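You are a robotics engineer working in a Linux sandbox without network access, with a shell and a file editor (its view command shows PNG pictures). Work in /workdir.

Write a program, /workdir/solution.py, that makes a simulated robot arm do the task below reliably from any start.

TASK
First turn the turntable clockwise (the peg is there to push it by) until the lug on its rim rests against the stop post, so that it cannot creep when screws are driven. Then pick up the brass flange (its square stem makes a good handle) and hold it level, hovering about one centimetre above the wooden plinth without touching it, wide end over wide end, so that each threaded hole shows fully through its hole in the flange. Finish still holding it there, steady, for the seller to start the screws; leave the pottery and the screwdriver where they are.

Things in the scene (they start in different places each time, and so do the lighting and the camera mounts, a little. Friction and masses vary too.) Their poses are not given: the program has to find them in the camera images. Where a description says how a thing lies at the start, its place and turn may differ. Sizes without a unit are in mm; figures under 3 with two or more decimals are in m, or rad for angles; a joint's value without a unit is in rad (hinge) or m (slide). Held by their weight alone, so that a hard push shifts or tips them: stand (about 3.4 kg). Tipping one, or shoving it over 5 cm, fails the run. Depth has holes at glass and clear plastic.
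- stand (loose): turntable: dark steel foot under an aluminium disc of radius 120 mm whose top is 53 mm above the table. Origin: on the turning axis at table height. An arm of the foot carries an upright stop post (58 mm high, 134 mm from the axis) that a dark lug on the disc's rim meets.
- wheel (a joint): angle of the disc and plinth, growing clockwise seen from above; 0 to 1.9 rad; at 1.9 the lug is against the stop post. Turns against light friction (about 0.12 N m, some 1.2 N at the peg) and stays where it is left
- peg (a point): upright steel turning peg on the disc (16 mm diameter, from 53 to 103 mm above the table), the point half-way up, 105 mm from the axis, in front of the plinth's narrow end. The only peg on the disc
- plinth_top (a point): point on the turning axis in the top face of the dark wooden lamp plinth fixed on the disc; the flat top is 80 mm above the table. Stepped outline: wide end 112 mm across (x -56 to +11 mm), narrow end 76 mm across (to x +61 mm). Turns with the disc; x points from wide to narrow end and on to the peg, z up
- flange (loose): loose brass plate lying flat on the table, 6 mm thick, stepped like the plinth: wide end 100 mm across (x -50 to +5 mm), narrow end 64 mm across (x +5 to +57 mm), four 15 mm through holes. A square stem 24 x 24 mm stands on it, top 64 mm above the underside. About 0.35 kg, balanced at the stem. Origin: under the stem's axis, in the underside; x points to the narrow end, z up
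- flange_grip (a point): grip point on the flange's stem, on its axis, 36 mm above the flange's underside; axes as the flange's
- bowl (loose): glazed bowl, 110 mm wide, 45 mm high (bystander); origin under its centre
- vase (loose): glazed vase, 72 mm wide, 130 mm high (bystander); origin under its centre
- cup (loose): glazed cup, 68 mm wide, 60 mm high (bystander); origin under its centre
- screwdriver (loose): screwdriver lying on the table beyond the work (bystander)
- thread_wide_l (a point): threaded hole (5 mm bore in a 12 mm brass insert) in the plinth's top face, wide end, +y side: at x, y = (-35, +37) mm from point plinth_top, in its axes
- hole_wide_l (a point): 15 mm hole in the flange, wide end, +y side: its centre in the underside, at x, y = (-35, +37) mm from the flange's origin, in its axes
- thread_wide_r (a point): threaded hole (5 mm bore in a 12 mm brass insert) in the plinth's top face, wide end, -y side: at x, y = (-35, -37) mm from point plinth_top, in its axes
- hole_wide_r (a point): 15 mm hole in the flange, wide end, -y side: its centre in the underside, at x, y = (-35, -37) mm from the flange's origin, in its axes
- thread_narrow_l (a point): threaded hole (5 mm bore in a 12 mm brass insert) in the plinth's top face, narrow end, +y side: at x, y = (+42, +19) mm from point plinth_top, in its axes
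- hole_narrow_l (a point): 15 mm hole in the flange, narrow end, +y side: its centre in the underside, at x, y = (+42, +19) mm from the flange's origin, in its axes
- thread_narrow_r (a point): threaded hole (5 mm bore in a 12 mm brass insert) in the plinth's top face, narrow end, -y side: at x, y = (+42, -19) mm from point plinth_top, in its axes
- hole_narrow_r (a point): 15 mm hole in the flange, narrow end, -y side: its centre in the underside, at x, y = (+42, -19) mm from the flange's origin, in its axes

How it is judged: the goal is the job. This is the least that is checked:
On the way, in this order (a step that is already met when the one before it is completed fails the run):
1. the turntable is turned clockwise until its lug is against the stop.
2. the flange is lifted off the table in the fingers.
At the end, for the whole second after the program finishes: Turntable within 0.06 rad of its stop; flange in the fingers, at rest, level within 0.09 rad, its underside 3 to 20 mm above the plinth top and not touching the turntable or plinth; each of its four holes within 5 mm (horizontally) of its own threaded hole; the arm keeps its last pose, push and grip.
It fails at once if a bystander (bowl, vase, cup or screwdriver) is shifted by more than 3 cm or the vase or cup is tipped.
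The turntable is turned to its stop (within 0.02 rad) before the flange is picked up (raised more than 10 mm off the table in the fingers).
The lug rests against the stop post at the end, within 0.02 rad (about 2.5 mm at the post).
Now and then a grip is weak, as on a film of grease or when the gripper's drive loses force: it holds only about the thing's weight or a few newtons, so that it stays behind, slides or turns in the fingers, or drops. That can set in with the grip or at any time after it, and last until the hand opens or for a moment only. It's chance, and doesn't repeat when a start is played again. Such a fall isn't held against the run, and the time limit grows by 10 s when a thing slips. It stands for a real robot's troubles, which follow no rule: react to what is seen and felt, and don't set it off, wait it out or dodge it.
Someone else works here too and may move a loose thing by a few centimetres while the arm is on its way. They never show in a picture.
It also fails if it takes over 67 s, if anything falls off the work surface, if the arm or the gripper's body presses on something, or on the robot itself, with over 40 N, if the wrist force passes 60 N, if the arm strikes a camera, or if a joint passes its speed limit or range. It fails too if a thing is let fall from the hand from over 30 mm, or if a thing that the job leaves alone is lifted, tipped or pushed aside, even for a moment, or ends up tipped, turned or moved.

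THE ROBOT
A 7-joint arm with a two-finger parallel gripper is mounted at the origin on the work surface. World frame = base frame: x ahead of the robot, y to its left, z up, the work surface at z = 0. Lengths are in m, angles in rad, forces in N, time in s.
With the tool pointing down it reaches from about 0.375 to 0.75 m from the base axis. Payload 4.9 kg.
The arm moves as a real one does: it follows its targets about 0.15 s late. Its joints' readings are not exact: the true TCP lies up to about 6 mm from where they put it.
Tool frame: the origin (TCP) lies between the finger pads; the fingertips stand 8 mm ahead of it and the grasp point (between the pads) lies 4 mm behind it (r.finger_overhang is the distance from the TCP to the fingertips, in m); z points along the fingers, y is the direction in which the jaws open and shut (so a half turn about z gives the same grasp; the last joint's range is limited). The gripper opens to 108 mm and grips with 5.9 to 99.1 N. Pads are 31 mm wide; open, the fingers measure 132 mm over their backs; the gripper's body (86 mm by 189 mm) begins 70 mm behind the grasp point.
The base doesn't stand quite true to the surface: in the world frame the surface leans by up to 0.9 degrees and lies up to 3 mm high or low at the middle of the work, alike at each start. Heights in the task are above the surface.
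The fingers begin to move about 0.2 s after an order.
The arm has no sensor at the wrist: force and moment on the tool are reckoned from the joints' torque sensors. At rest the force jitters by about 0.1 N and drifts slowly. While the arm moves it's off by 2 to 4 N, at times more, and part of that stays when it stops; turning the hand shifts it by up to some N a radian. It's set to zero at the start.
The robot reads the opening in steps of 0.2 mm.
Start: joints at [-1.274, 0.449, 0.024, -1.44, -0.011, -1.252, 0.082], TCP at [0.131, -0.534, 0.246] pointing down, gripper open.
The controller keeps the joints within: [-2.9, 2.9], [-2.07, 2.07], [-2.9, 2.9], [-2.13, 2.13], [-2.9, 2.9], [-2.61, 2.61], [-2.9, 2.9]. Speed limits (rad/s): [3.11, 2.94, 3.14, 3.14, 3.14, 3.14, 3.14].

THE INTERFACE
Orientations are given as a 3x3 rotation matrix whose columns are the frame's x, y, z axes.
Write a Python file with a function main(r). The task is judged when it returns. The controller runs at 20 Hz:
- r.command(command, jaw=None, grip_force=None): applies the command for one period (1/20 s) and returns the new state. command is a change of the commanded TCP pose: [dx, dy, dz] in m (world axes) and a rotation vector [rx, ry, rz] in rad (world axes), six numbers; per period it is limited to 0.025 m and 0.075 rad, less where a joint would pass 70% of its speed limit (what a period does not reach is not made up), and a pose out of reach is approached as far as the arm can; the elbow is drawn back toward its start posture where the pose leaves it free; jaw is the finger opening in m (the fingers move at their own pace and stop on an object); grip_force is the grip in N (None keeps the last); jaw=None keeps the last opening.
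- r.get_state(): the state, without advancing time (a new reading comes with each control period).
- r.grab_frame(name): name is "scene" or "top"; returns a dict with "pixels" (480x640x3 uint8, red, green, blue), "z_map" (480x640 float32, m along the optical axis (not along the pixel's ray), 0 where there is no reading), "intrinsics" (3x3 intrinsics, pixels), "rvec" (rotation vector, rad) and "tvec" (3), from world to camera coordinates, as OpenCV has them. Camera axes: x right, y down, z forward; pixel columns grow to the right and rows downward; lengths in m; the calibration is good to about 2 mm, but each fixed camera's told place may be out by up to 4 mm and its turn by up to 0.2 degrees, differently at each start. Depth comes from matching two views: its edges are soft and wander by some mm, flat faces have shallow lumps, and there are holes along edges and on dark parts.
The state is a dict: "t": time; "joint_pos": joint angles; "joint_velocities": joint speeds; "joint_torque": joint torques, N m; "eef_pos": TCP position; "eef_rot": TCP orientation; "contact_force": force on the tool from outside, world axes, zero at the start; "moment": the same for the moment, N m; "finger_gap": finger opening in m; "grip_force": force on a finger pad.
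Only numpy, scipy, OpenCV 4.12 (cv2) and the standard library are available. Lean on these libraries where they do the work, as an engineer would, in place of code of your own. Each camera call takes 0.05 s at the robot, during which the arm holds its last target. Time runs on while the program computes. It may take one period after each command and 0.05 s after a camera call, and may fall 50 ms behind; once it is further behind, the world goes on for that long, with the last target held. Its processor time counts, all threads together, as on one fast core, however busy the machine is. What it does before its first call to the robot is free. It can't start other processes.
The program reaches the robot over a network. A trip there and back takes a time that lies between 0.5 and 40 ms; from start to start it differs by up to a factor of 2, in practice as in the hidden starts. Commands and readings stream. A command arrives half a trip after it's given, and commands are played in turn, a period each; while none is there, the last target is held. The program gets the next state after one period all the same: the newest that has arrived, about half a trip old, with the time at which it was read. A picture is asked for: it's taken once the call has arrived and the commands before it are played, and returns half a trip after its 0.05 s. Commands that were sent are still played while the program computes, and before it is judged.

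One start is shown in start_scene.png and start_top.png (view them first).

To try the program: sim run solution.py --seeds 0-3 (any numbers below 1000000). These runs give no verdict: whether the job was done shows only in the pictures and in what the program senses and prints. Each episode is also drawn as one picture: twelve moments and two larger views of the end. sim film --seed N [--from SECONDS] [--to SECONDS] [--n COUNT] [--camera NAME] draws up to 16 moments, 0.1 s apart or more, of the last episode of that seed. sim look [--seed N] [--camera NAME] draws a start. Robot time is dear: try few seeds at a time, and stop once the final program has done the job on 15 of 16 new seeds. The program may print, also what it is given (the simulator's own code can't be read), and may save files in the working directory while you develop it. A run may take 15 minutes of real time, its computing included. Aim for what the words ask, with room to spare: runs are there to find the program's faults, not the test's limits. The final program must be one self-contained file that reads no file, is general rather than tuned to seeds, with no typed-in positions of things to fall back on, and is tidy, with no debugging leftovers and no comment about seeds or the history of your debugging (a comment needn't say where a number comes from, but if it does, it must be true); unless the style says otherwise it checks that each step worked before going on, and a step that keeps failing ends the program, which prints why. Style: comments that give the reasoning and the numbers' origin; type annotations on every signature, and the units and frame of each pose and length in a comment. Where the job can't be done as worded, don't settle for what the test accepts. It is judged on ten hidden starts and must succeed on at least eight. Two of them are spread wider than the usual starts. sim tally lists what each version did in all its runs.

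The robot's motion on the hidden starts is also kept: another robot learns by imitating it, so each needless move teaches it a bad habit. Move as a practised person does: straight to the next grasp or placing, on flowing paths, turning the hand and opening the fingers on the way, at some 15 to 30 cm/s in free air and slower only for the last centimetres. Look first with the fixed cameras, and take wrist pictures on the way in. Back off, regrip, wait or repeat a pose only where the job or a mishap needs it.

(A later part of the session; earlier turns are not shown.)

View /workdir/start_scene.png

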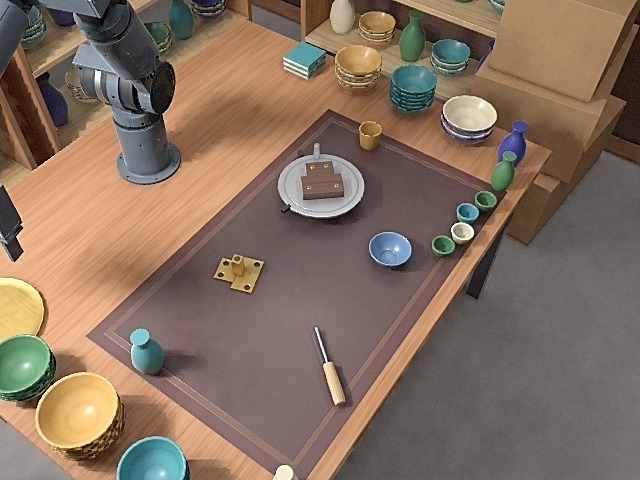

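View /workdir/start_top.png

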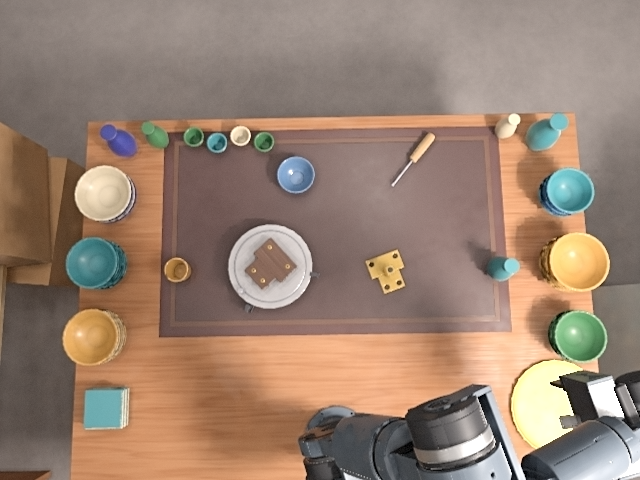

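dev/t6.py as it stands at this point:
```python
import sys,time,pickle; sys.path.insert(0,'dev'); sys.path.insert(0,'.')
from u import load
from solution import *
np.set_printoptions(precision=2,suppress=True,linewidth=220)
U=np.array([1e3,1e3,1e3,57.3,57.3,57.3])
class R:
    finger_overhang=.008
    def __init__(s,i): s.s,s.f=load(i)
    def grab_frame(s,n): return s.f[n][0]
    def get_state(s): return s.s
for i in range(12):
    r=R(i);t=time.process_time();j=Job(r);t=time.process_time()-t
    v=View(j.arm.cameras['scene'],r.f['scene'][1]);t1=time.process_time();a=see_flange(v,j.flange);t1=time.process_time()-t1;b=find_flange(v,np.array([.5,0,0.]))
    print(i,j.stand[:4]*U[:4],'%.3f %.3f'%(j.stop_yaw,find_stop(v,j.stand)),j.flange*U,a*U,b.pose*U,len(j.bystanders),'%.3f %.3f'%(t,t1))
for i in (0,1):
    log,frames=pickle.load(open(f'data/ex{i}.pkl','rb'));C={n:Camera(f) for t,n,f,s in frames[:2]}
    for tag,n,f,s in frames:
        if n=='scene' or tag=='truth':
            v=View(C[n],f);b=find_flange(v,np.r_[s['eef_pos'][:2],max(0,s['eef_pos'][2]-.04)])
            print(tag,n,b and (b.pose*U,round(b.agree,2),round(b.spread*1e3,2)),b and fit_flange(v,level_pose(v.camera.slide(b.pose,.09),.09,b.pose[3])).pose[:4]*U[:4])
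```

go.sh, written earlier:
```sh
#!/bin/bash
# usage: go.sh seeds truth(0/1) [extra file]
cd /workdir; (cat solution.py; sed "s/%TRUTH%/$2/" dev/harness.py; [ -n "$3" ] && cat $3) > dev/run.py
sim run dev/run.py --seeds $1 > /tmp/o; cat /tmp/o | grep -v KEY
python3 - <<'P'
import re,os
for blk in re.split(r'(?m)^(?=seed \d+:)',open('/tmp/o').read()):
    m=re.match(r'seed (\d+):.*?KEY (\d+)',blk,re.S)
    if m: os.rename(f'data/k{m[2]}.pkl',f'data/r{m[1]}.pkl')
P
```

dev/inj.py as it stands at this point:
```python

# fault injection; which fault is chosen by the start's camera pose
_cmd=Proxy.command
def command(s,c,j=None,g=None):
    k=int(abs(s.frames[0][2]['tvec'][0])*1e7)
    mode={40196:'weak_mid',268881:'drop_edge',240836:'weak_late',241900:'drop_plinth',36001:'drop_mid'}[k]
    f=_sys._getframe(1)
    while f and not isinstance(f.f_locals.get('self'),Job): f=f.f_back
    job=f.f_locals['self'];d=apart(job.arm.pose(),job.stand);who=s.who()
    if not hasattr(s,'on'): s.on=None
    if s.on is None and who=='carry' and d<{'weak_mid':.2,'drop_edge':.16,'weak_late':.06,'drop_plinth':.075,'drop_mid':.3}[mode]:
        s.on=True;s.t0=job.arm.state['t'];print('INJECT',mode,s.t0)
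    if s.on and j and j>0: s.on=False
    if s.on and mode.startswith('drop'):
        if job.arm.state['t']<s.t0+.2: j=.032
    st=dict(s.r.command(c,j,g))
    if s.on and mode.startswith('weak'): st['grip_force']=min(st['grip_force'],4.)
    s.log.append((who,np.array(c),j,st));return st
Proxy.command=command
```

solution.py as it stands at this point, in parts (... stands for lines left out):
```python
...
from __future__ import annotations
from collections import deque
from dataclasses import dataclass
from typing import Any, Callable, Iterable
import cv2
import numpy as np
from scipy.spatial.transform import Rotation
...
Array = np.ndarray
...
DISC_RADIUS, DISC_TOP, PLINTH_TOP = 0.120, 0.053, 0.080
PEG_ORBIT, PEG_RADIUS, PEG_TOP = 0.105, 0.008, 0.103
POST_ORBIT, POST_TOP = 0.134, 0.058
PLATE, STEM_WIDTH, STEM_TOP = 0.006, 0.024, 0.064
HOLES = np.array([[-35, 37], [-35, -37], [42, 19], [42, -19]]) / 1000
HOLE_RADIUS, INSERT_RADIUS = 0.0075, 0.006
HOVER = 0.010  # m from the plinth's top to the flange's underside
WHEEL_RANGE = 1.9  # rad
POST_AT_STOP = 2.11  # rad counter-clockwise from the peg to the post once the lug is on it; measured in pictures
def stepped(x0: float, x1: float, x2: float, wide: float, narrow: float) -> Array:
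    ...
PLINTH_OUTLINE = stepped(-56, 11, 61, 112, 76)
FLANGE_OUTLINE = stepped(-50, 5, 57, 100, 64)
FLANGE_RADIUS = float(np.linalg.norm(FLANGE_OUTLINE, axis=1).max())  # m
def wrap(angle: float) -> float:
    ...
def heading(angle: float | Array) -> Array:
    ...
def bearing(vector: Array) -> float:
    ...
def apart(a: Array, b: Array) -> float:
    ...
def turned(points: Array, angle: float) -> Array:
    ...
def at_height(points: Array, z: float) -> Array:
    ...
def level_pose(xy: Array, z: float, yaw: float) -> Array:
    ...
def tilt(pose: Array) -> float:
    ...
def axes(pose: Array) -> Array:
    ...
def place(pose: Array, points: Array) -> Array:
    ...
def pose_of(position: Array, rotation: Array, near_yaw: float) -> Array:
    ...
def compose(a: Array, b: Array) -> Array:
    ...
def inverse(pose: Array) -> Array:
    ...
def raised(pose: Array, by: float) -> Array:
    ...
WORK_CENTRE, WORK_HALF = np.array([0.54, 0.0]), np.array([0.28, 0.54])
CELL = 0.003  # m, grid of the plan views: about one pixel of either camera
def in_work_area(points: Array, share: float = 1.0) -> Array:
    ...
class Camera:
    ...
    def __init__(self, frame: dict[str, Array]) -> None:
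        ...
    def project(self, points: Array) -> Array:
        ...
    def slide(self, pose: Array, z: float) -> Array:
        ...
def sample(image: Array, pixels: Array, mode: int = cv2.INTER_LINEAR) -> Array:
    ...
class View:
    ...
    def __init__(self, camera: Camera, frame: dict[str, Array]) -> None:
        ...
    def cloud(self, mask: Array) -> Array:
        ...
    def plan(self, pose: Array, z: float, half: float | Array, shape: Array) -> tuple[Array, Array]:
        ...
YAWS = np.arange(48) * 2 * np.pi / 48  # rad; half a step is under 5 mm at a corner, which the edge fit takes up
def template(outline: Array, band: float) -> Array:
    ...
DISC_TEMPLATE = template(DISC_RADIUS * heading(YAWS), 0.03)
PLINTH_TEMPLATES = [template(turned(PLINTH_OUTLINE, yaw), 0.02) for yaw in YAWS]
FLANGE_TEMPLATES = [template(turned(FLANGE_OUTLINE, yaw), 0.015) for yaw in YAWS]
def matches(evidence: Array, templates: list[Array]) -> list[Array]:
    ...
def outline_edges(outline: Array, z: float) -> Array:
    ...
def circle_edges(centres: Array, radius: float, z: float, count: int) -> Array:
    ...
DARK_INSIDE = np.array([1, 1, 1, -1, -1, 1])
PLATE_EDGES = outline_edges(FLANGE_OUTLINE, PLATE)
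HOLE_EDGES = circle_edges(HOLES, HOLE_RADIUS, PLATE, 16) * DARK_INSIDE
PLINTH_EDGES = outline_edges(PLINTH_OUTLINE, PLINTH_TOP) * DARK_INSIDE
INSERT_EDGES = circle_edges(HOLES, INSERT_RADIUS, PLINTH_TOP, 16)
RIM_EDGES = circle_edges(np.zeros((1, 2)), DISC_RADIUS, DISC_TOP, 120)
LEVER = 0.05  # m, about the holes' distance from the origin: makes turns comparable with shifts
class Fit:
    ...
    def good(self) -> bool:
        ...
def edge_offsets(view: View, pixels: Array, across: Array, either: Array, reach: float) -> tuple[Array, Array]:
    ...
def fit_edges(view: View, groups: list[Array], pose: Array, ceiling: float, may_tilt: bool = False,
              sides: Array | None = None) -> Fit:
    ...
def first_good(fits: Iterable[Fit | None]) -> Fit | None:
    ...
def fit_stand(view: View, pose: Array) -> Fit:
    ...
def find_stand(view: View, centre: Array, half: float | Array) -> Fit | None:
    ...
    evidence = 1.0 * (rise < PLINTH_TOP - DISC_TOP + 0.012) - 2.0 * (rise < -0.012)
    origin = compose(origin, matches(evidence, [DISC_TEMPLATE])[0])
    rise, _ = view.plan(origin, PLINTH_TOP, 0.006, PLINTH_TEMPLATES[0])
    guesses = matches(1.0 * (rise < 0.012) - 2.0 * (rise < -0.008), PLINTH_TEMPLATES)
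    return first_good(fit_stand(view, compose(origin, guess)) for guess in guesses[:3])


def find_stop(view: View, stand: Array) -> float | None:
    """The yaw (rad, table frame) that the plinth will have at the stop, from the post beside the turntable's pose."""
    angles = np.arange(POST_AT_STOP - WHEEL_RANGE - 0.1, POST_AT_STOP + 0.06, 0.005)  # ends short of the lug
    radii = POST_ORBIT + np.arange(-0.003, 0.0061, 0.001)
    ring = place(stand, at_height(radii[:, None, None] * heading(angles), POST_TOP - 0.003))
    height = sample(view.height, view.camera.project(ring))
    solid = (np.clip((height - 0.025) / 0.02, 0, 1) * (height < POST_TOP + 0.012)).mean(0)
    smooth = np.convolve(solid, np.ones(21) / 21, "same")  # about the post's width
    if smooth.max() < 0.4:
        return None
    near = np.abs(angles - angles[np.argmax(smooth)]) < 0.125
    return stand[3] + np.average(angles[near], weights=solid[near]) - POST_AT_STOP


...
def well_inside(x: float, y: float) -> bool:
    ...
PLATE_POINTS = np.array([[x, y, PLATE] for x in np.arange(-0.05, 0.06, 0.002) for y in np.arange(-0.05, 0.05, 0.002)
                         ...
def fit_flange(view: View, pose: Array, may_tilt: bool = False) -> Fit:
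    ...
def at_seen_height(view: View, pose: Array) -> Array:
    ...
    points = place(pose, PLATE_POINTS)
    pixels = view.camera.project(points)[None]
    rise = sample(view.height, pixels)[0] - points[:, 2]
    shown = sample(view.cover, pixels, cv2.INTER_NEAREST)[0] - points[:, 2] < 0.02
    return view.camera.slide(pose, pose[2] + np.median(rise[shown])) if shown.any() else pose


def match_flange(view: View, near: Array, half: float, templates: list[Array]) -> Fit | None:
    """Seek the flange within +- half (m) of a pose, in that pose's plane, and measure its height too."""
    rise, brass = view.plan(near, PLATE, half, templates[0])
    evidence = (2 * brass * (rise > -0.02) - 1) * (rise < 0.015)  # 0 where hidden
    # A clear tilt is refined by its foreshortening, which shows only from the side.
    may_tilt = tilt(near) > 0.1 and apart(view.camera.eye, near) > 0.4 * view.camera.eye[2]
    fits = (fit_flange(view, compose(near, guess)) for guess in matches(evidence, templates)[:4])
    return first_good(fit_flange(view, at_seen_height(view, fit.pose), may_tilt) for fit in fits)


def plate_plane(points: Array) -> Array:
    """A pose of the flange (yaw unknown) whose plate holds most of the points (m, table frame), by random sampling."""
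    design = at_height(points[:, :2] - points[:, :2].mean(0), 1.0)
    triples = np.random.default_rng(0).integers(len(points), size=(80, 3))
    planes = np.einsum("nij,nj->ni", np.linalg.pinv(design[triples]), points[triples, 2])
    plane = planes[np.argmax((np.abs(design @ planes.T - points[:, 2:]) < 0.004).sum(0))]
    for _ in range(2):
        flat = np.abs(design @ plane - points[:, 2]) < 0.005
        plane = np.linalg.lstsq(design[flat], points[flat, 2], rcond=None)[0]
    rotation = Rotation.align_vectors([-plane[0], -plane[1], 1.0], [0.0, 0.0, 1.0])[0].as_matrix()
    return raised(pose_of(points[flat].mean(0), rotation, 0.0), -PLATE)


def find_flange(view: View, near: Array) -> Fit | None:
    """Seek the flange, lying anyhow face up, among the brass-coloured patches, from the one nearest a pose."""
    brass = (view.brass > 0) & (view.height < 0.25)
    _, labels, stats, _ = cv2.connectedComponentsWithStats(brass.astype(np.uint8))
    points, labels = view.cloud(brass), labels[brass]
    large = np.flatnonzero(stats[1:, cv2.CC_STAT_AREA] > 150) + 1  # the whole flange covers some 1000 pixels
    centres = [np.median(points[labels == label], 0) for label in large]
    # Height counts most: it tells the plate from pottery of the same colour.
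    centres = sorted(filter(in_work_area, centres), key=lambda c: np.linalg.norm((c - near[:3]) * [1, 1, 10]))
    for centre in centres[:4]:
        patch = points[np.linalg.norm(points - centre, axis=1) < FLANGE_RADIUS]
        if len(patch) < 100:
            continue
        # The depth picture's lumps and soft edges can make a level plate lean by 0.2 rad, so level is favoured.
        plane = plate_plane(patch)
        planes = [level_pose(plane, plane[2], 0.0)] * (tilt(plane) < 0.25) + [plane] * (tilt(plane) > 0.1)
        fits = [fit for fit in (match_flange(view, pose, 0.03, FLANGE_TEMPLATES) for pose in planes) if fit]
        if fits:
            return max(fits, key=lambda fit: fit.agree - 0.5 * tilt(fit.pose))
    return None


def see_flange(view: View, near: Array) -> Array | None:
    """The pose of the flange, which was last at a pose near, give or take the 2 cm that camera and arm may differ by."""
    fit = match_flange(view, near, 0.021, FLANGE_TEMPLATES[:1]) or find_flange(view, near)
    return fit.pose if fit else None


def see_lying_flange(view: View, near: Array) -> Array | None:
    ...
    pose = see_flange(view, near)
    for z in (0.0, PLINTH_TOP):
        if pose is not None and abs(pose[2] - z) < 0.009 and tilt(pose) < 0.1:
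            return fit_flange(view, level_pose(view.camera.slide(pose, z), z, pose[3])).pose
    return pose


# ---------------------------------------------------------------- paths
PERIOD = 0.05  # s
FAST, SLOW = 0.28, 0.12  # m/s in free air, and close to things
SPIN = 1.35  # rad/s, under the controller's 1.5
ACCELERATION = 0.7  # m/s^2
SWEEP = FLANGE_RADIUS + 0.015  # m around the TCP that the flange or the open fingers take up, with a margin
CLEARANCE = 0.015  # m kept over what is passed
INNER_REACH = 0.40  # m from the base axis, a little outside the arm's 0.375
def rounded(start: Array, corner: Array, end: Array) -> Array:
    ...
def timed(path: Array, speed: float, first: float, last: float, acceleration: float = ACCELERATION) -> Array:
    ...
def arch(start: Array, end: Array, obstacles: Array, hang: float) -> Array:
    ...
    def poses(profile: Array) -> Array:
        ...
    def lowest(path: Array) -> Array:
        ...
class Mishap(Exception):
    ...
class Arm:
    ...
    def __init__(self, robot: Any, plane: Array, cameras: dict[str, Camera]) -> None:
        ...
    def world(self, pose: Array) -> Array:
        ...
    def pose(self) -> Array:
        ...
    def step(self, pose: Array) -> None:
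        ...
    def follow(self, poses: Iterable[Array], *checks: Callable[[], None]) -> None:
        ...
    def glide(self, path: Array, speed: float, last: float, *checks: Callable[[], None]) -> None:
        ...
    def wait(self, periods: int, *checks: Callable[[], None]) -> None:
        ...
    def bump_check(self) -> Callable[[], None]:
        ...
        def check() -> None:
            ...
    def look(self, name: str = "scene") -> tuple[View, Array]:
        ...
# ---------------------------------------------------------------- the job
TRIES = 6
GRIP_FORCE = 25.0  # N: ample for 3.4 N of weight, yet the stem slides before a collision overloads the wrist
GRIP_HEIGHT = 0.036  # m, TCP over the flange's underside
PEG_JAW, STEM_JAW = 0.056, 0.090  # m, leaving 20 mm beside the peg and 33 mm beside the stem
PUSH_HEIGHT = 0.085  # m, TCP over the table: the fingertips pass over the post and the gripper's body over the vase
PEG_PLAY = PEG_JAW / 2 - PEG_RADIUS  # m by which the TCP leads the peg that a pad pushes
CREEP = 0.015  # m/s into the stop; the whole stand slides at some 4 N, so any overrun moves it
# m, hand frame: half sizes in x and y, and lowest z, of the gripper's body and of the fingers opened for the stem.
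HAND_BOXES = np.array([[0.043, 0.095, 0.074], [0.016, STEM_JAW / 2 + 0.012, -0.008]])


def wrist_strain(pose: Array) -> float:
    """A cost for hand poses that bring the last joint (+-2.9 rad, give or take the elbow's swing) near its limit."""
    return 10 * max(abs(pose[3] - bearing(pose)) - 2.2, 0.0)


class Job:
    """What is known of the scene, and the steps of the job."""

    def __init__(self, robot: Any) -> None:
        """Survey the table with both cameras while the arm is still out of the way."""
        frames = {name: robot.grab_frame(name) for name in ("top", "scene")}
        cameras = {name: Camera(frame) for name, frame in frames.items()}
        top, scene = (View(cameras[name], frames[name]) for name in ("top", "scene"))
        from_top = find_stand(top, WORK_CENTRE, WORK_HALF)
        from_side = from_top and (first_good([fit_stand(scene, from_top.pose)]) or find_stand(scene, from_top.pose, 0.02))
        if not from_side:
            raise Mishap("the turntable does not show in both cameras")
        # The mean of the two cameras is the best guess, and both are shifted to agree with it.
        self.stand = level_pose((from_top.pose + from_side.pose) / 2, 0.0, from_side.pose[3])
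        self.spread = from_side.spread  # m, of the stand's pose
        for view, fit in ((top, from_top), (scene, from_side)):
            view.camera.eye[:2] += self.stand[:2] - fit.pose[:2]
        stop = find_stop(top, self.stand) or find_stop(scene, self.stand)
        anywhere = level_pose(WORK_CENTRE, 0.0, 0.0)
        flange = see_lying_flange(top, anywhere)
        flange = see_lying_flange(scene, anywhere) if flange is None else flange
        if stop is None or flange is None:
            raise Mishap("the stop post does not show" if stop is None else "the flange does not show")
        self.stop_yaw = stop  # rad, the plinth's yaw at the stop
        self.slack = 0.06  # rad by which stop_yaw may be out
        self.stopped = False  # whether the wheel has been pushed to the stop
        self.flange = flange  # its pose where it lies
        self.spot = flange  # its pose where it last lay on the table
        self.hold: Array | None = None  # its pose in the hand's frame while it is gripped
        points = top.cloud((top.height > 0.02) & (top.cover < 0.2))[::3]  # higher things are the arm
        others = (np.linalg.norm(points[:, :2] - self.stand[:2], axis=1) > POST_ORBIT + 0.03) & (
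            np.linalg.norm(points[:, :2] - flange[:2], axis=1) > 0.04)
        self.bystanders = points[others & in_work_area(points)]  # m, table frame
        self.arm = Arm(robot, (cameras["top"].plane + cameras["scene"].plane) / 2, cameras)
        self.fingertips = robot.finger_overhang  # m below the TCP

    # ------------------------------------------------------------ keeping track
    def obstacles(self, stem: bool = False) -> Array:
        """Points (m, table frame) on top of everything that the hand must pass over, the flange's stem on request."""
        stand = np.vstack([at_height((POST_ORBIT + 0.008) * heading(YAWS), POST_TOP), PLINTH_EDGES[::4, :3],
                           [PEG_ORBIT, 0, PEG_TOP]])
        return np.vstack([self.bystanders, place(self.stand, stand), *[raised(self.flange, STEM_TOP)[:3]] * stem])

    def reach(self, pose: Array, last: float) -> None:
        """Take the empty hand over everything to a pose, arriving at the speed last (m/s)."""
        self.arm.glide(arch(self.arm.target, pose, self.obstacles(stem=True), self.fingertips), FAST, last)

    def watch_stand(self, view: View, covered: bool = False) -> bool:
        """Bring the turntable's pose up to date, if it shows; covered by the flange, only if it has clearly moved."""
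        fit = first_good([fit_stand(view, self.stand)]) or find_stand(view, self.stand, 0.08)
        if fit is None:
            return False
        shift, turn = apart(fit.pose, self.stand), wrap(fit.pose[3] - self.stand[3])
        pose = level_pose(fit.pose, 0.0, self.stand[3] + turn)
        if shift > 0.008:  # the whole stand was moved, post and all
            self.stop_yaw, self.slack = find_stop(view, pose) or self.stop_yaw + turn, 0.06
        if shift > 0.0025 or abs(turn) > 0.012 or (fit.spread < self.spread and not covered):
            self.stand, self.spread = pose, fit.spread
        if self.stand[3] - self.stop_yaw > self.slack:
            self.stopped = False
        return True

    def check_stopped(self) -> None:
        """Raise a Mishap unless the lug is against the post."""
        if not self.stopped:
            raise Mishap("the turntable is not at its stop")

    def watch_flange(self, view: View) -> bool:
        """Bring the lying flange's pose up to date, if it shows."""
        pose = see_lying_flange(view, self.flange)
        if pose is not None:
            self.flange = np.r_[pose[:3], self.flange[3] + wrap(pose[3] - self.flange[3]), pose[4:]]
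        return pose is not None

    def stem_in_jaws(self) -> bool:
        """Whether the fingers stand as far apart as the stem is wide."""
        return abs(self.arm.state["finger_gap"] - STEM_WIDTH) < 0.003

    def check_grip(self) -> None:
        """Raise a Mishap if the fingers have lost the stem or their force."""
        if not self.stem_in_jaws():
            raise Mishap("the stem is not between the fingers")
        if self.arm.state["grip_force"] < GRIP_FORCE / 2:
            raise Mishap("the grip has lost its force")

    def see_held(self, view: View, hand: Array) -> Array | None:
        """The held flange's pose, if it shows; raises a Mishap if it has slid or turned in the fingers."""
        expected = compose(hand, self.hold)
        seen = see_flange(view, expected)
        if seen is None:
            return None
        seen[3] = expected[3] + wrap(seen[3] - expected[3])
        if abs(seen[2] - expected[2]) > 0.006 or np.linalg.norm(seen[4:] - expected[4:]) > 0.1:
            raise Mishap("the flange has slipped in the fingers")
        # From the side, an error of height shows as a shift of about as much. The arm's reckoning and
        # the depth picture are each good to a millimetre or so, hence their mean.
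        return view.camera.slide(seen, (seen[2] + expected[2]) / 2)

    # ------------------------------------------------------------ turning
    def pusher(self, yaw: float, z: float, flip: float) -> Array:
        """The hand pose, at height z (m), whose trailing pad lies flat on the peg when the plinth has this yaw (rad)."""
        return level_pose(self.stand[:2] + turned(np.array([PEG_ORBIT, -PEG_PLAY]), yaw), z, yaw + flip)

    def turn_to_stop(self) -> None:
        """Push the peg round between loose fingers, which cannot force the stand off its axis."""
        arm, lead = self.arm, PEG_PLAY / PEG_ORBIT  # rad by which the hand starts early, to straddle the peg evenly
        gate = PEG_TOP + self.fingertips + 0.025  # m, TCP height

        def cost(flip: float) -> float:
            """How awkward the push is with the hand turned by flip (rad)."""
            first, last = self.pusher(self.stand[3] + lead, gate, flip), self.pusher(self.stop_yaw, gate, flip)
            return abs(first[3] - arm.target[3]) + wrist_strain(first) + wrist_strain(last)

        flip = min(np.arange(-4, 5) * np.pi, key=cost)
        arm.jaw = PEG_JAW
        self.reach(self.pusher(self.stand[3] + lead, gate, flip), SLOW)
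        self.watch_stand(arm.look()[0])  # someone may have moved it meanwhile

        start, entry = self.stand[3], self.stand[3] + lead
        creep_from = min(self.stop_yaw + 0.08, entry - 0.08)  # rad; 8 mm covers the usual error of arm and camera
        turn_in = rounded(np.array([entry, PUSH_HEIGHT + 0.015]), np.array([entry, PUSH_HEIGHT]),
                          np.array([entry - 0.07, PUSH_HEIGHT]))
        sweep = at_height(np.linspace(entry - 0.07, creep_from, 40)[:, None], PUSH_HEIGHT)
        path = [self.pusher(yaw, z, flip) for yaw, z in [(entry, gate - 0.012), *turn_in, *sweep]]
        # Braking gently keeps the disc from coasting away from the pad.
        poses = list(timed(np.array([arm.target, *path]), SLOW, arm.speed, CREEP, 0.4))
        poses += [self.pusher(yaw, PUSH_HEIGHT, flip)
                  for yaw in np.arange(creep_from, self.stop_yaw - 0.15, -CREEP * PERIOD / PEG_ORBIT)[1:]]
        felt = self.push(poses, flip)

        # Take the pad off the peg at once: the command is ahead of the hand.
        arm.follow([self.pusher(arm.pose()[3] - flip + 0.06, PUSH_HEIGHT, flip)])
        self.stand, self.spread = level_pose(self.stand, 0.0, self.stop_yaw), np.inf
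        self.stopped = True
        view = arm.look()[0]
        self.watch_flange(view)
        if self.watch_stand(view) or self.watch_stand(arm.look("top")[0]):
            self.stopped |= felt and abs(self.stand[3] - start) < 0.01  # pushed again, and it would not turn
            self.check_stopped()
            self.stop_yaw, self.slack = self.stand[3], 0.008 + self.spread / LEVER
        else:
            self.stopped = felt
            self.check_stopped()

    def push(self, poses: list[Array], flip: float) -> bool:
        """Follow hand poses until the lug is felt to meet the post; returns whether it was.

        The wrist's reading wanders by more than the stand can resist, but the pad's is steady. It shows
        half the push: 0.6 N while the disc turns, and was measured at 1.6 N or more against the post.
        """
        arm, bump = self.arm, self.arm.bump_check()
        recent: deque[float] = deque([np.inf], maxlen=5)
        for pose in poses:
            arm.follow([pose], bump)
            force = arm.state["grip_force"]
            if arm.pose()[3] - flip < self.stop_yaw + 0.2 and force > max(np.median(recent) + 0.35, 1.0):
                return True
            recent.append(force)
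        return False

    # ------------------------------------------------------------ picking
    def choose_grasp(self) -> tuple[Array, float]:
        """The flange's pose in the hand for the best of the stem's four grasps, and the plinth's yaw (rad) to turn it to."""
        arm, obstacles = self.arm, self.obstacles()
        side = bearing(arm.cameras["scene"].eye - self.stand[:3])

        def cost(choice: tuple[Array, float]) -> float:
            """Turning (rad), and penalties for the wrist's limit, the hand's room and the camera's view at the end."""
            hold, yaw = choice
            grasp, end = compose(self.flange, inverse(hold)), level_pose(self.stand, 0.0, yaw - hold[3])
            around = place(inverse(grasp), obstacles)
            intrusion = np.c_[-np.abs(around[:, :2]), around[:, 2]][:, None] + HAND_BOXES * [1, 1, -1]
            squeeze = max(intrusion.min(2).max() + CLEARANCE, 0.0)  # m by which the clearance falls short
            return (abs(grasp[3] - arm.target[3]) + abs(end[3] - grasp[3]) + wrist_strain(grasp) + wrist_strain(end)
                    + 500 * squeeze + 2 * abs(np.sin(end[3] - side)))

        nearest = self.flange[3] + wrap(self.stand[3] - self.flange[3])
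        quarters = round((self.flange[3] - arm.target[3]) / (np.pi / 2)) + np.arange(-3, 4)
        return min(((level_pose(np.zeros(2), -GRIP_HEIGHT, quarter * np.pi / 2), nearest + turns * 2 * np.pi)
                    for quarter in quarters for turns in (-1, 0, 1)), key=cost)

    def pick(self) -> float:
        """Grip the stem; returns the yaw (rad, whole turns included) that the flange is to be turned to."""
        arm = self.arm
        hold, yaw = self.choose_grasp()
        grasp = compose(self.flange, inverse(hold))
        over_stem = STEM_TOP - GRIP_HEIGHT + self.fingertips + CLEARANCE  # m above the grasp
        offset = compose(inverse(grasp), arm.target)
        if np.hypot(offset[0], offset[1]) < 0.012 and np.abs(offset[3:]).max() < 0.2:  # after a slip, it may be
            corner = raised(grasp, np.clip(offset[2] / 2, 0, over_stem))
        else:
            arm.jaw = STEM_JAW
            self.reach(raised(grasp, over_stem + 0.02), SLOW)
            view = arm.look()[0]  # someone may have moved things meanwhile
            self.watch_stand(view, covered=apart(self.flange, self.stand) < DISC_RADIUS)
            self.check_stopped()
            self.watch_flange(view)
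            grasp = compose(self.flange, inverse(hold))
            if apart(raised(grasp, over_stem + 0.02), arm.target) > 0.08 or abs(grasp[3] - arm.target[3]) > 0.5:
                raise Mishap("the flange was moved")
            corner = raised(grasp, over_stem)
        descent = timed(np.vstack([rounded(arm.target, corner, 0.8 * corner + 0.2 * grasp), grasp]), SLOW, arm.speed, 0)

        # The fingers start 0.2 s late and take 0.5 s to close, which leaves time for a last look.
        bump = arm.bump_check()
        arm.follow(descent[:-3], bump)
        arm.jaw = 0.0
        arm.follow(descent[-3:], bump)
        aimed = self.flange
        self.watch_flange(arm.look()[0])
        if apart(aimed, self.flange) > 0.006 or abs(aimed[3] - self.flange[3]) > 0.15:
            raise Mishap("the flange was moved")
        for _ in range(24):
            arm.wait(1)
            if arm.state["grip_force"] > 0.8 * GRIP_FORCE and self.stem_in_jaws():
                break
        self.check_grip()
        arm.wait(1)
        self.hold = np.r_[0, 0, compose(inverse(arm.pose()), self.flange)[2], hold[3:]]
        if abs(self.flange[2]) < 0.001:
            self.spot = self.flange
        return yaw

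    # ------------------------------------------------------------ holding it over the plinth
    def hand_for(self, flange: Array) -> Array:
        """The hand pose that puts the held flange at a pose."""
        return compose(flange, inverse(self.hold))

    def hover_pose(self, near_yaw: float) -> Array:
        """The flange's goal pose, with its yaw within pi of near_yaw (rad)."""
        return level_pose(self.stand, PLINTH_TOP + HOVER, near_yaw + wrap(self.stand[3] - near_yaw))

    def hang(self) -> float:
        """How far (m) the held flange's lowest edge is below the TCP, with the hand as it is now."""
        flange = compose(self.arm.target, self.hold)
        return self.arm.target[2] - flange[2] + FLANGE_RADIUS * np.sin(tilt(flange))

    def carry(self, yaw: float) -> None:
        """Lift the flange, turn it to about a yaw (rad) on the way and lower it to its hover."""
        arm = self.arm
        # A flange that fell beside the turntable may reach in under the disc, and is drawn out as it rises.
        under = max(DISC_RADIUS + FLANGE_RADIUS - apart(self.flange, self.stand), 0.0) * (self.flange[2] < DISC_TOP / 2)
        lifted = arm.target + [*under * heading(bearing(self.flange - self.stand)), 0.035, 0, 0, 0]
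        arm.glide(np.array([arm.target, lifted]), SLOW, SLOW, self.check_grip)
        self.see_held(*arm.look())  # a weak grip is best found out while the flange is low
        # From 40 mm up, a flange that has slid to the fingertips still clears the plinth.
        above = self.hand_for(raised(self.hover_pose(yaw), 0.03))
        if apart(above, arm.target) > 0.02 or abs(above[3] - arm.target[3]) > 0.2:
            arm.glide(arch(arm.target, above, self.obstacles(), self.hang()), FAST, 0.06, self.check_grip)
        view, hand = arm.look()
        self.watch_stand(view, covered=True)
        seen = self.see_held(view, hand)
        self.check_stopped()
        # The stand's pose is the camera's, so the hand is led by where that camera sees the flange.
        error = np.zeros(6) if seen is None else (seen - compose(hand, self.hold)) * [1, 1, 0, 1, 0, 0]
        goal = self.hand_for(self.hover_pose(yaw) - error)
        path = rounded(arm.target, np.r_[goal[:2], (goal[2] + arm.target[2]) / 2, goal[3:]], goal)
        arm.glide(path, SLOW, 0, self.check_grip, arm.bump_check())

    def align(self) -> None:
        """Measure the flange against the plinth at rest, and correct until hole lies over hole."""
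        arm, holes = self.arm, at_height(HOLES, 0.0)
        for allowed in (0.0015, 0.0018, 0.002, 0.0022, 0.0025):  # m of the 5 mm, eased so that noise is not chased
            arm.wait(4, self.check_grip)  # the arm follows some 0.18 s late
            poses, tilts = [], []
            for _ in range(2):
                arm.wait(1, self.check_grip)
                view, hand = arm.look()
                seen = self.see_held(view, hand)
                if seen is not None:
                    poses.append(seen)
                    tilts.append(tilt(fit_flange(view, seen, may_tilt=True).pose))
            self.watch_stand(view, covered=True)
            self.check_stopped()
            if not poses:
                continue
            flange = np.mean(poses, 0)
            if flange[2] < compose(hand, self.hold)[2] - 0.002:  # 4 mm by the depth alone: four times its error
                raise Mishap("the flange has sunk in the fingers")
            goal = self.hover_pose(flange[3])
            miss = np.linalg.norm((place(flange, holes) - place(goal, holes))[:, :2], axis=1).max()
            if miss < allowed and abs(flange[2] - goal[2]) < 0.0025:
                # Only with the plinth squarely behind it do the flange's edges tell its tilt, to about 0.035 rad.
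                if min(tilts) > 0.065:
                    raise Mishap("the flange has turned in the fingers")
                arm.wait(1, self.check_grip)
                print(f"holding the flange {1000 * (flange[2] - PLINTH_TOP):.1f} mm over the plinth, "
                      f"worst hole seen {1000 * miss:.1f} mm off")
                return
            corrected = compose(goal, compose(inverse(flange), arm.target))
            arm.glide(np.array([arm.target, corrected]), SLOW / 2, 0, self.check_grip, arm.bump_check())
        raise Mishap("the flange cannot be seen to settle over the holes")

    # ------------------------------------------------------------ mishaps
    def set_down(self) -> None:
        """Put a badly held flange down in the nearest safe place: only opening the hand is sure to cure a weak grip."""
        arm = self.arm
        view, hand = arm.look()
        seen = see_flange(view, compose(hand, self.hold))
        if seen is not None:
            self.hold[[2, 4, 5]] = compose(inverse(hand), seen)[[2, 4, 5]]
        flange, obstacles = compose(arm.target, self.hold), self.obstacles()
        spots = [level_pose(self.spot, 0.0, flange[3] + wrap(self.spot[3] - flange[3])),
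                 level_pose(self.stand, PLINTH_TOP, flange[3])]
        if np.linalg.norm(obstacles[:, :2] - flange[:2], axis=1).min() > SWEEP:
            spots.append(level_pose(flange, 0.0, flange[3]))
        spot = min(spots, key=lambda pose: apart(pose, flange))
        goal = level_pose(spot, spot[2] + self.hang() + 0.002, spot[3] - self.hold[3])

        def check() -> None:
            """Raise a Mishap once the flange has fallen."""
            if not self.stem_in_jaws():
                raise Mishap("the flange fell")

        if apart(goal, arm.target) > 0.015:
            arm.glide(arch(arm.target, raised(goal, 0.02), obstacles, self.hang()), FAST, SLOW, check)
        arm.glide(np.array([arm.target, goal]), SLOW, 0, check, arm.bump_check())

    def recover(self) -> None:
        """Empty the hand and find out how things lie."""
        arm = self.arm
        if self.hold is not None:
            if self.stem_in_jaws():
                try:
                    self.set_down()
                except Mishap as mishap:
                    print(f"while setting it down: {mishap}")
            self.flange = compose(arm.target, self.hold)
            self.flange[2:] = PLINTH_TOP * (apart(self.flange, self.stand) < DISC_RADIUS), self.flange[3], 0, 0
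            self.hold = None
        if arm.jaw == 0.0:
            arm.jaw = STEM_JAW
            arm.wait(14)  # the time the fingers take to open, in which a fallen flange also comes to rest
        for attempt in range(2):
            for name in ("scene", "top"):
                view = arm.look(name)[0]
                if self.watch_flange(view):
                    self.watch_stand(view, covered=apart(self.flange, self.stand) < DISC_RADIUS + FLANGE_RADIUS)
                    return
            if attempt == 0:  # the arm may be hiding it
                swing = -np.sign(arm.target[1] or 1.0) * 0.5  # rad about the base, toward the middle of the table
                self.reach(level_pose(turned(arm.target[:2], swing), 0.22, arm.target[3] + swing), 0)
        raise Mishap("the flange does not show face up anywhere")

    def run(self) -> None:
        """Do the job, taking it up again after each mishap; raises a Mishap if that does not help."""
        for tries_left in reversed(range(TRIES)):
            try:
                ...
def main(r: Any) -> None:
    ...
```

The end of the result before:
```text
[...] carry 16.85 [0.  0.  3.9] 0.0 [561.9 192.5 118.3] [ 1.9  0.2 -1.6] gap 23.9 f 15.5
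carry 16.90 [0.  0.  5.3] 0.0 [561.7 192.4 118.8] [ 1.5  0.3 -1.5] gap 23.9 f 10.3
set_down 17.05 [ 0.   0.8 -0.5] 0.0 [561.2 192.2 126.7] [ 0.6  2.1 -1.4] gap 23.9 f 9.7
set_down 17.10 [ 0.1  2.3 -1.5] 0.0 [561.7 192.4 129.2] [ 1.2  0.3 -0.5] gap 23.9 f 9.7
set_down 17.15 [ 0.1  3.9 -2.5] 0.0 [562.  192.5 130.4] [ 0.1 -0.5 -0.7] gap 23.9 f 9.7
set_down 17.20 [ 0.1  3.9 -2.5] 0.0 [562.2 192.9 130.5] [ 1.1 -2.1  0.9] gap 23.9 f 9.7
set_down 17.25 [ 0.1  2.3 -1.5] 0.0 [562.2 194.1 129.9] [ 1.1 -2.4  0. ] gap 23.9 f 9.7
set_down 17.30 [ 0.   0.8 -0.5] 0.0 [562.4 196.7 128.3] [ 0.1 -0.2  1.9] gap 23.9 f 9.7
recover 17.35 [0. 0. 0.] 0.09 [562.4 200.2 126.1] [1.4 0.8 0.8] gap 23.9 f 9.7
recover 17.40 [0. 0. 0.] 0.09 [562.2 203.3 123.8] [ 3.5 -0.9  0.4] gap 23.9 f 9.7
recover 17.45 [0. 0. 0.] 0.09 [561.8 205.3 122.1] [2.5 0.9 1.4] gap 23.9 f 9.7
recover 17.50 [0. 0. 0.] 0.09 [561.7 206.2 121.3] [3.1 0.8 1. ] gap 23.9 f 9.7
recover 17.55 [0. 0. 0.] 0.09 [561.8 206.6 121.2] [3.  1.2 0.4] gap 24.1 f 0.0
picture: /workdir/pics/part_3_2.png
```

```bash
cd /workdir; python3 - <<'E'
s=open('solution.py').read()
def rep(a,b):
    global s
    assert s.count(a)==1,a
    s=s.replace(a,b)
def between(a,b,new):
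    global s
    i=s.index(a);j=s.index(b,i);s=s[:i]+new+s[j:]
# tilt is only ever estimated afresh
between("def match_flange","def plate_plane",'''def match_flange(view: View, near: Array, half: float, templates: list[Array], may_tilt: bool = False) -> Fit | None:
    """Seek the flange within +- half (m) of a pose, in that pose's plane, and measure its height too."""
    rise, brass = view.plan(near, PLATE, half, templates[0])
    evidence = (2 * brass * (rise > -0.02) - 1) * (rise < 0.015)  # 0 where hidden
    fits = (fit_flange(view, compose(near, guess)) for guess in matches(evidence, templates)[:4])
    return first_good(fit_flange(view, at_seen_height(view, fit.pose), may_tilt) for fit in fits)


''')
between("        # The depth picture's lumps and soft edges can","# ---------------------------------------------------------------- paths",'''        plane, fits = plate_plane(patch), []
        if tilt(plane) < 0.25:  # the depth picture's lumps and soft edges can make a level plate lean that much
            fits.append(match_flange(view, level_pose(plane, plane[2], 0.0), 0.03, FLANGE_TEMPLATES))
        if tilt(plane) > 0.1:  # edges tell a tilt by foreshortening, which shows only from the side
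            oblique = apart(view.camera.eye, plane) > 0.4 * view.camera.eye[2]
            fits.append(match_flange(view, plane, 0.03, FLANGE_TEMPLATES, may_tilt=oblique))
        if any(fits):
            return max(filter(None, fits), key=lambda fit: fit.agree - 0.5 * tilt(fit.pose))  # level is likelier
    return None


def see_flange(view: View, near: Array) -> Array | None:
    """The flange's pose, sought first within the 2 cm that camera and arm may differ by from a pose, then anywhere."""
    fit = match_flange(view, near, 0.021, FLANGE_TEMPLATES[:1]) or find_flange(view, near)
    return np.r_[fit.pose[:3], near[3] + wrap(fit.pose[3] - near[3]), fit.pose[4:]] if fit else None


def support(flange: Array) -> float | None:
    """The height (m) of the table or the plinth, if a seen pose of the flange says that it lies flat on one."""
    return next((z for z in (0.0, PLINTH_TOP) if -0.009 < flange[2] - z < 0.005 and tilt(flange) < 0.1), None)


def see_lying_flange(view: View, near: Array) -> Array | None:
    """As see_flange, but taking no tilt for granted, and trusting the height of a support over the measured one."""
    fit = find_flange(view, near) if tilt(near) > 0.1 else None
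    pose = see_flange(view, near if fit is None else np.r_[fit.pose])
    z = None if pose is None else support(pose)
    return pose if z is None else fit_flange(view, level_pose(view.camera.slide(pose, z), z, pose[3])).pose


''')
rep('''    fit = find_flange(view, near) if tilt(near) > 0.1 else None
    pose = see_flange(view, near if fit is None else np.r_[fit.pose])
''','''    pose = see_flange(view, near, afresh=tilt(near) > 0.1)
''')
rep("def see_flange(view: View, near: Array) -> Array | None:","def see_flange(view: View, near: Array, afresh: bool = False) -> Array | None:")
rep('''    """The flange's pose, sought first within the 2 cm that camera and arm may differ by from a pose, then anywhere."""
    fit = match_flange(view, near, 0.021, FLANGE_TEMPLATES[:1]) or find_flange(view, near)
''','''    """The flange's pose; unless afresh, first sought within the 2 cm of a pose that camera and arm may differ by."""
    fit = (not afresh and match_flange(view, near, 0.021, FLANGE_TEMPLATES[:1])) or find_flange(view, near)
''')
rep('''def find_stop(view''','''def see_stand(view: View, near: Array) -> Fit | None:
    """The turntable, last at a pose near, if enough of it shows: half hidden, its yaw can come out 0.04 rad wrong."""
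    fit = fit_stand(view, near)
    if fit.agree < 0.6:
        fit = find_stand(view, near, 0.08)
    if fit is None or fit.agree < 0.6 or fit.spread > 0.0007:
        return None
    return Fit(level_pose(fit.pose, 0.0, near[3] + wrap(fit.pose[3] - near[3])), fit.agree, fit.spread)


def find_stop(view''')
between("    def watch_stand","    def check_stopped",'''    def watch_stand(self, view: View, covered: bool = False) -> None:
        """Take over the turntable's pose from a picture if it has moved, or shows better and not covered by the flange."""
        fit = see_stand(view, self.stand)
        if fit is None:
            return
        shift, turn = apart(fit.pose, self.stand), fit.pose[3] - self.stand[3]
        # The largest errors of yaw in trial pictures grew with the spread's square: 0.015 rad at 0.5 mm.
        # More than that is asked for while nothing is known to have knocked the turntable.
        doubt = 0.015 * (fit.spread ** 2 + self.spread ** 2) / 0.0005 ** 2 * (1.0 if self.knocked else 2.5)
        if shift > max(0.008, doubt * DISC_RADIUS):  # the whole stand was moved, post and all
            self.stop_yaw = find_stop(view, fit.pose) or self.stop_yaw + turn
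            self.stopped &= fit.pose[3] - self.stop_yaw < POST_DOUBT
        elif shift > doubt * DISC_RADIUS or abs(turn) > doubt:
            self.stopped &= turn < doubt
        elif fit.spread < self.spread and not covered:
            self.stop_yaw += turn
        else:
            return
        self.stand, self.spread = fit.pose, fit.spread

''')
rep('''        self.slack = 0.06  # rad by which stop_yaw may be out
''','')
rep('''        self.flange = flange  # its pose where it lies
''','''        self.knocked = False  # whether a mishap may have moved the turntable since
        self.flange = flange  # its pose where it lies
''')
rep("CREEP = 0.015","POST_DOUBT = 0.06  # rad by which the post's place in a depth picture may be out: twice the worst in trials\nCREEP = 0.015")
between("        self.stand, self.spread = level_pose(self.stand, 0.0, self.stop_yaw), np.inf","    def push(",'''        view, pushed = arm.look()[0], level_pose(self.stand, 0.0, self.stop_yaw)
        self.watch_flange(view)
        fit = see_stand(view, pushed) or see_stand(arm.look("top")[0], pushed)
        if fit is None:  # hidden by the arm: go by feel, and let the next picture give the yaw
            self.stand, self.spread, self.stopped = pushed, 0.001, felt
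        else:
            self.stand, self.spread = fit.pose, fit.spread
            blocked = felt and abs(fit.pose[3] - start) < 0.02  # pushed once more, it would not turn
            self.stopped = blocked or fit.pose[3] - self.stop_yaw < POST_DOUBT
        self.check_stopped()
        self.stop_yaw, self.knocked = self.stand[3], False

''')
rep('''        if pose is not None:
            self.flange = np.r_[pose[:3], self.flange[3] + wrap(pose[3] - self.flange[3]), pose[4:]]
''','''        if pose is not None:
            self.flange = pose
''')
rep("        seen[3] = expected[3] + wrap(seen[3] - expected[3])\n","")
rep("< GRIP_FORCE / 2:","< 0.7 * GRIP_FORCE:")
rep('''            if apart(raised(grasp, over_stem + 0.02), arm.target) > 0.08 or abs(grasp[3] - arm.target[3]) > 0.5:
''','''            if apart(grasp, planned) > 0.08 or (np.abs(grasp - planned)[3:] > [0.5, 0.2, 0.2]).any():
''')
rep('''            self.watch_flange(view)
            grasp = compose(self.flange, inverse(hold))
''','''            self.watch_flange(view)
            planned, grasp = grasp, compose(self.flange, inverse(hold))
''')
rep("abs(aimed[3] - self.flange[3]) > 0.15:","np.abs(aimed - self.flange)[3:].max() > 0.15:")
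rep('''            if flange[2] < compose(hand, self.hold)[2] - 0.002:  # 4 mm by the depth alone: four times its error
                raise Mishap("the flange has sunk in the fingers")''','''            if abs(flange[2] - compose(hand, self.hold)[2]) > 0.002:  # 4 mm by the depth alone: four times its error
                raise Mishap("the flange has slid in the fingers")''')
rep('''        # A flange that fell beside''','''        way = self.hover_pose(yaw) - self.flange
        if np.linalg.norm(way[:3]) < 0.03 and np.abs(way[3:]).max() < 0.2:  # it was set down on the plinth
            path = rounded(arm.target, arm.target + [0, 0, way[2], 0, 0, 0], arm.target + way)
            arm.glide(path, SLOW, 0, self.check_grip)
            return
        # A flange that fell beside''')
rep('''        if apart(above, arm.target) > 0.02 or abs(above[3] - arm.target[3]) > 0.2:
            arm.glide(arch(''','''        arm.glide(arch(''')
between("    def set_down","        for attempt in range(2)",'''    def set_down(self) -> None:
        """Put a badly held flange down in the nearest safe place: only opening the hand is sure to cure a weak grip."""
        arm = self.arm
        view, hand = arm.look()
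        seen = see_flange(view, compose(hand, self.hold))
        if seen is not None and apart(seen, hand) < 0.04:
            if support(seen) == PLINTH_TOP * self.over_stand(seen):  # it is down already
                self.hold = compose(inverse(arm.target), seen)
                return
            self.hold = compose(inverse(hand), seen)
        flange, obstacles = compose(arm.target, self.hold), self.obstacles()
        spots = [level_pose(self.spot, 0.0, flange[3] + wrap(self.spot[3] - flange[3])),
                 level_pose(self.stand, PLINTH_TOP, flange[3])]
        if np.linalg.norm(obstacles[:, :2] - flange[:2], axis=1).min() > SWEEP:
            spots.append(level_pose(flange, 0.0, flange[3]))
        spot = min(spots, key=lambda pose: apart(pose, flange))
        z = spot[2] + self.hang() + 0.002  # m; letting go just short of the surface cannot overload the wrist

        def check() -> None:
            """Raise a Mishap once the flange has fallen."""
            if not self.stem_in_jaws():
                raise Mishap("the flange fell")

        if apart(spot, flange) > 0.02:
            above = level_pose(arm.target + spot - flange, z + 0.02, arm.target[3] + spot[3] - flange[3])
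            arm.glide(arch(arm.target, above, obstacles, self.hang()), FAST, SLOW, check)
        arm.glide(np.array([arm.target, np.r_[arm.target[:2], z, arm.target[3:]]]), SLOW, 0, check, arm.bump_check())

    def let_go(self) -> None:
        """Set the flange down if it is still held, and open the fingers."""
        arm = self.arm
        if self.hold is not None:
            try:
                if self.stem_in_jaws():
                    self.set_down()
            except Mishap as mishap:
                print(f"while setting it down: {mishap}")
            flange = compose(arm.target, self.hold)
            self.flange = level_pose(flange, PLINTH_TOP * self.over_stand(flange), flange[3])  # where to look first
            self.knocked |= apart(flange, self.stand) < POST_ORBIT + 2 * FLANGE_RADIUS
            if not self.stem_in_jaws() or self.hold[2] + STEM_TOP + self.fingertips < 0.01:
                # Fingers that shut just over the stem would drag it along as they open.
                arm.jaw = STEM_JAW
                arm.follow([np.r_[arm.target[:2], arm.pose()[2] + 0.012, arm.target[3:]]])
            self.hold = None
        if arm.jaw == 0.0 or arm.state["finger_gap"] < PEG_JAW - 0.005:
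            arm.jaw = STEM_JAW
            arm.wait(12)  # the time the fingers take to open

    def recover(self) -> None:
        """Empty the hand and find out how things lie."""
        arm = self.arm
        self.let_go()
''')
rep('''                if self.watch_flange(view):
                    self.watch_stand(view, covered=apart(self.flange, self.stand) < DISC_RADIUS + FLANGE_RADIUS)
                    return
''','''                seen = self.watch_flange(view)
                if not seen or support(self.flange) is None:  # it may still be tumbling
                    arm.wait(6)
                    view = arm.look(name)[0]
                    seen = self.watch_flange(view)
                if seen:
                    self.watch_stand(view, covered=self.over_stand(self.flange))
                    return
''')
rep("covered=apart(self.flange, self.stand) < DISC_RADIUS)","covered=self.over_stand(self.flange))")
rep('''    def stem_in_jaws''','''    def over_stand(self, pose: Array) -> bool:
        """Whether a pose's origin is over the turntable's disc."""
        return apart(pose, self.stand) < DISC_RADIUS

    def stem_in_jaws''')
open('solution.py','w').write(s)
s=open('dev/inj.py').read()
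rep("    job=f.f_locals","    if f is None: return _cmd(s,c,j,g)\n    job=f.f_locals")
rep("{40196:'weak_mid',268881:'drop_edge',240836:'weak_late',241900:'drop_plinth',36001:'drop_mid'}","{40196:'drop_a',268881:'drop_b',240836:'drop_c',241900:'drop_d',36001:'drop_e'}")
rep("{'weak_mid':.2,'drop_edge':.16,'weak_late':.06,'drop_plinth':.075,'drop_mid':.3}","{'drop_a':.13,'drop_b':.135,'drop_c':.22,'drop_d':.115,'drop_e':.19}")
open('dev/inj.py','w').write(s)
E
python3 dev/t6.py | head -3 | cut -c1-120; dev/go.sh 2-6 0 dev/inj.py
```

```text
0 [551.34 105.29   0.    98.97] 0.318 0.305 [ 522.11 -218.89    0.    119.21    0.      0.  ] [ 519.92 -218.75   -2.67  
1 [541.4  -65.09   0.   122.2 ] 1.060 1.064 [443.58 227.14   0.   111.17  -0.    -0.  ] [442.52 228.    -2.08 111.01  -0
2 [499.69 156.72   0.    71.61] 0.373 0.395 [586.57 -57.82   0.    17.11  -0.     0.  ] [585.21 -55.88  -1.08  17.08  -0
seed 2: ran (19.49 s, 0.13 s of it while the program computed)
  peaks (forces smoothed over 0.04 s; joint_speed as a share of its limit): {'wrist_N': 5.18, 'joint_speed': 0.48}; upsets: ['flange was moved 19 mm at 7.2 s']
  printed:
    9.5 s: the grip has lost its force
    INJECT drop_a 12.575
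    12.8 s: the grip has lost its force
    while setting it down: the flange fell
    holding the flange 9.1 mm over the plinth, worst hole seen 0.8 mm off
    DONE t=17.2 stand [0.5   0.157 1.249] shift [0.1 0.5] stop-pred -0.011 flange moved [-69.  185.8]
    after 1 s: gap 0.023865 grip 24.98810112476349
seed 3: ran (27.14 s, 0.3 s of it while the program computed)
  peaks (forces smoothed over 0.04 s; joint_speed as a share of its limit): {'wrist_N': 6.76, 'joint_speed': 0.44}; upsets: ['flange was moved 25 mm at 2.5 s']
  printed:
    INJECT drop_b 9.8417
    10.1 s: the grip has lost its force
    while setting it down: the flange fell
    15.4 s: the flange was moved
    18.8 s: the flange has slipped in the fingers
    holding the flange 9.5 mm over the plinth, worst hole seen 0.9 mm off
    DONE t=24.8 stand [ 0.582 -0.197  1.981] shift [ 0.2 -0.1] stop-pred 0.006 flange moved [ -31.7 -274.1]
    after 1 s: gap 0.023865 grip 24.999525547027588
seed 4: ran (22.93 s, 0.25 s of it while the program computed)
  peaks (forces smoothed over 0.04 s; joint_speed as a share of its limit): {'wrist_N': 5.35, 'joint_speed': 0.46}
  printed:
    INJECT drop_c 12.375
    12.6 s: the grip has lost its force
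    while setting it down: the flange fell
    holding the flange 10.2 mm over the plinth, worst hole seen 0.7 mm off
    DONE t=20.6 stand [0.563 0.207 1.668] shift [-0.3 -0.1] stop-pred -0.016 flange moved [-32.1 245. ]
    after 1 s: gap 0.023865 grip 24.99996989965439
seed 5: ran (16.42 s, 0.13 s of it while the program computed)
  peaks (forces smoothed over 0.04 s; joint_speed as a share of its limit): {'wrist_N': 4.63, 'joint_speed': 0.51}
  printed:
    INJECT drop_d 10.1333
    10.4 s: the grip has lost its force
    while setting it down: the flange fell
    holding the flange 9.8 mm over the plinth, worst hole seen 0.7 mm off
    DONE t=14.1 stand [ 0.424 -0.218  1.46 ] shift [ 0.  -0.1] stop-pred 0.031 flange moved [ -20.2 -390.5]
    after 1 s: gap 0.023865 grip 24.996594786643982
seed 6: ran (21.07 s, 0.3 s of it while the program computed)
  peaks (forces smoothed over 0.04 s; joint_speed as a share of its limit): {'wrist_N': 4.52, 'joint_speed': 0.48}
  printed:
    INJECT drop_e 11.7167
    12.0 s: the grip has lost its force
    while setting it down: the flange fell
    holding the flange 10.4 mm over the plinth, worst hole seen 0.7 mm off
    DONE t=18.7 stand [0.526 0.163 1.858] shift [-0.   0.2] stop-pred -0.014 flange moved [-17.  101.1]
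    after 1 s: gap 0.023865 grip 25.000137984752655
seed 2 drawn, picture: /workdir/pics/film_31_2.png
seed 3 drawn, picture: /workdir/pics/film_31_3.png
seed 4 drawn, picture: /workdir/pics/film_31_4.png
seed 5 drawn, picture: /workdir/pics/film_31_5.png
seed 6 drawn, picture: /workdir/pics/film_31_6.png
5 run
```

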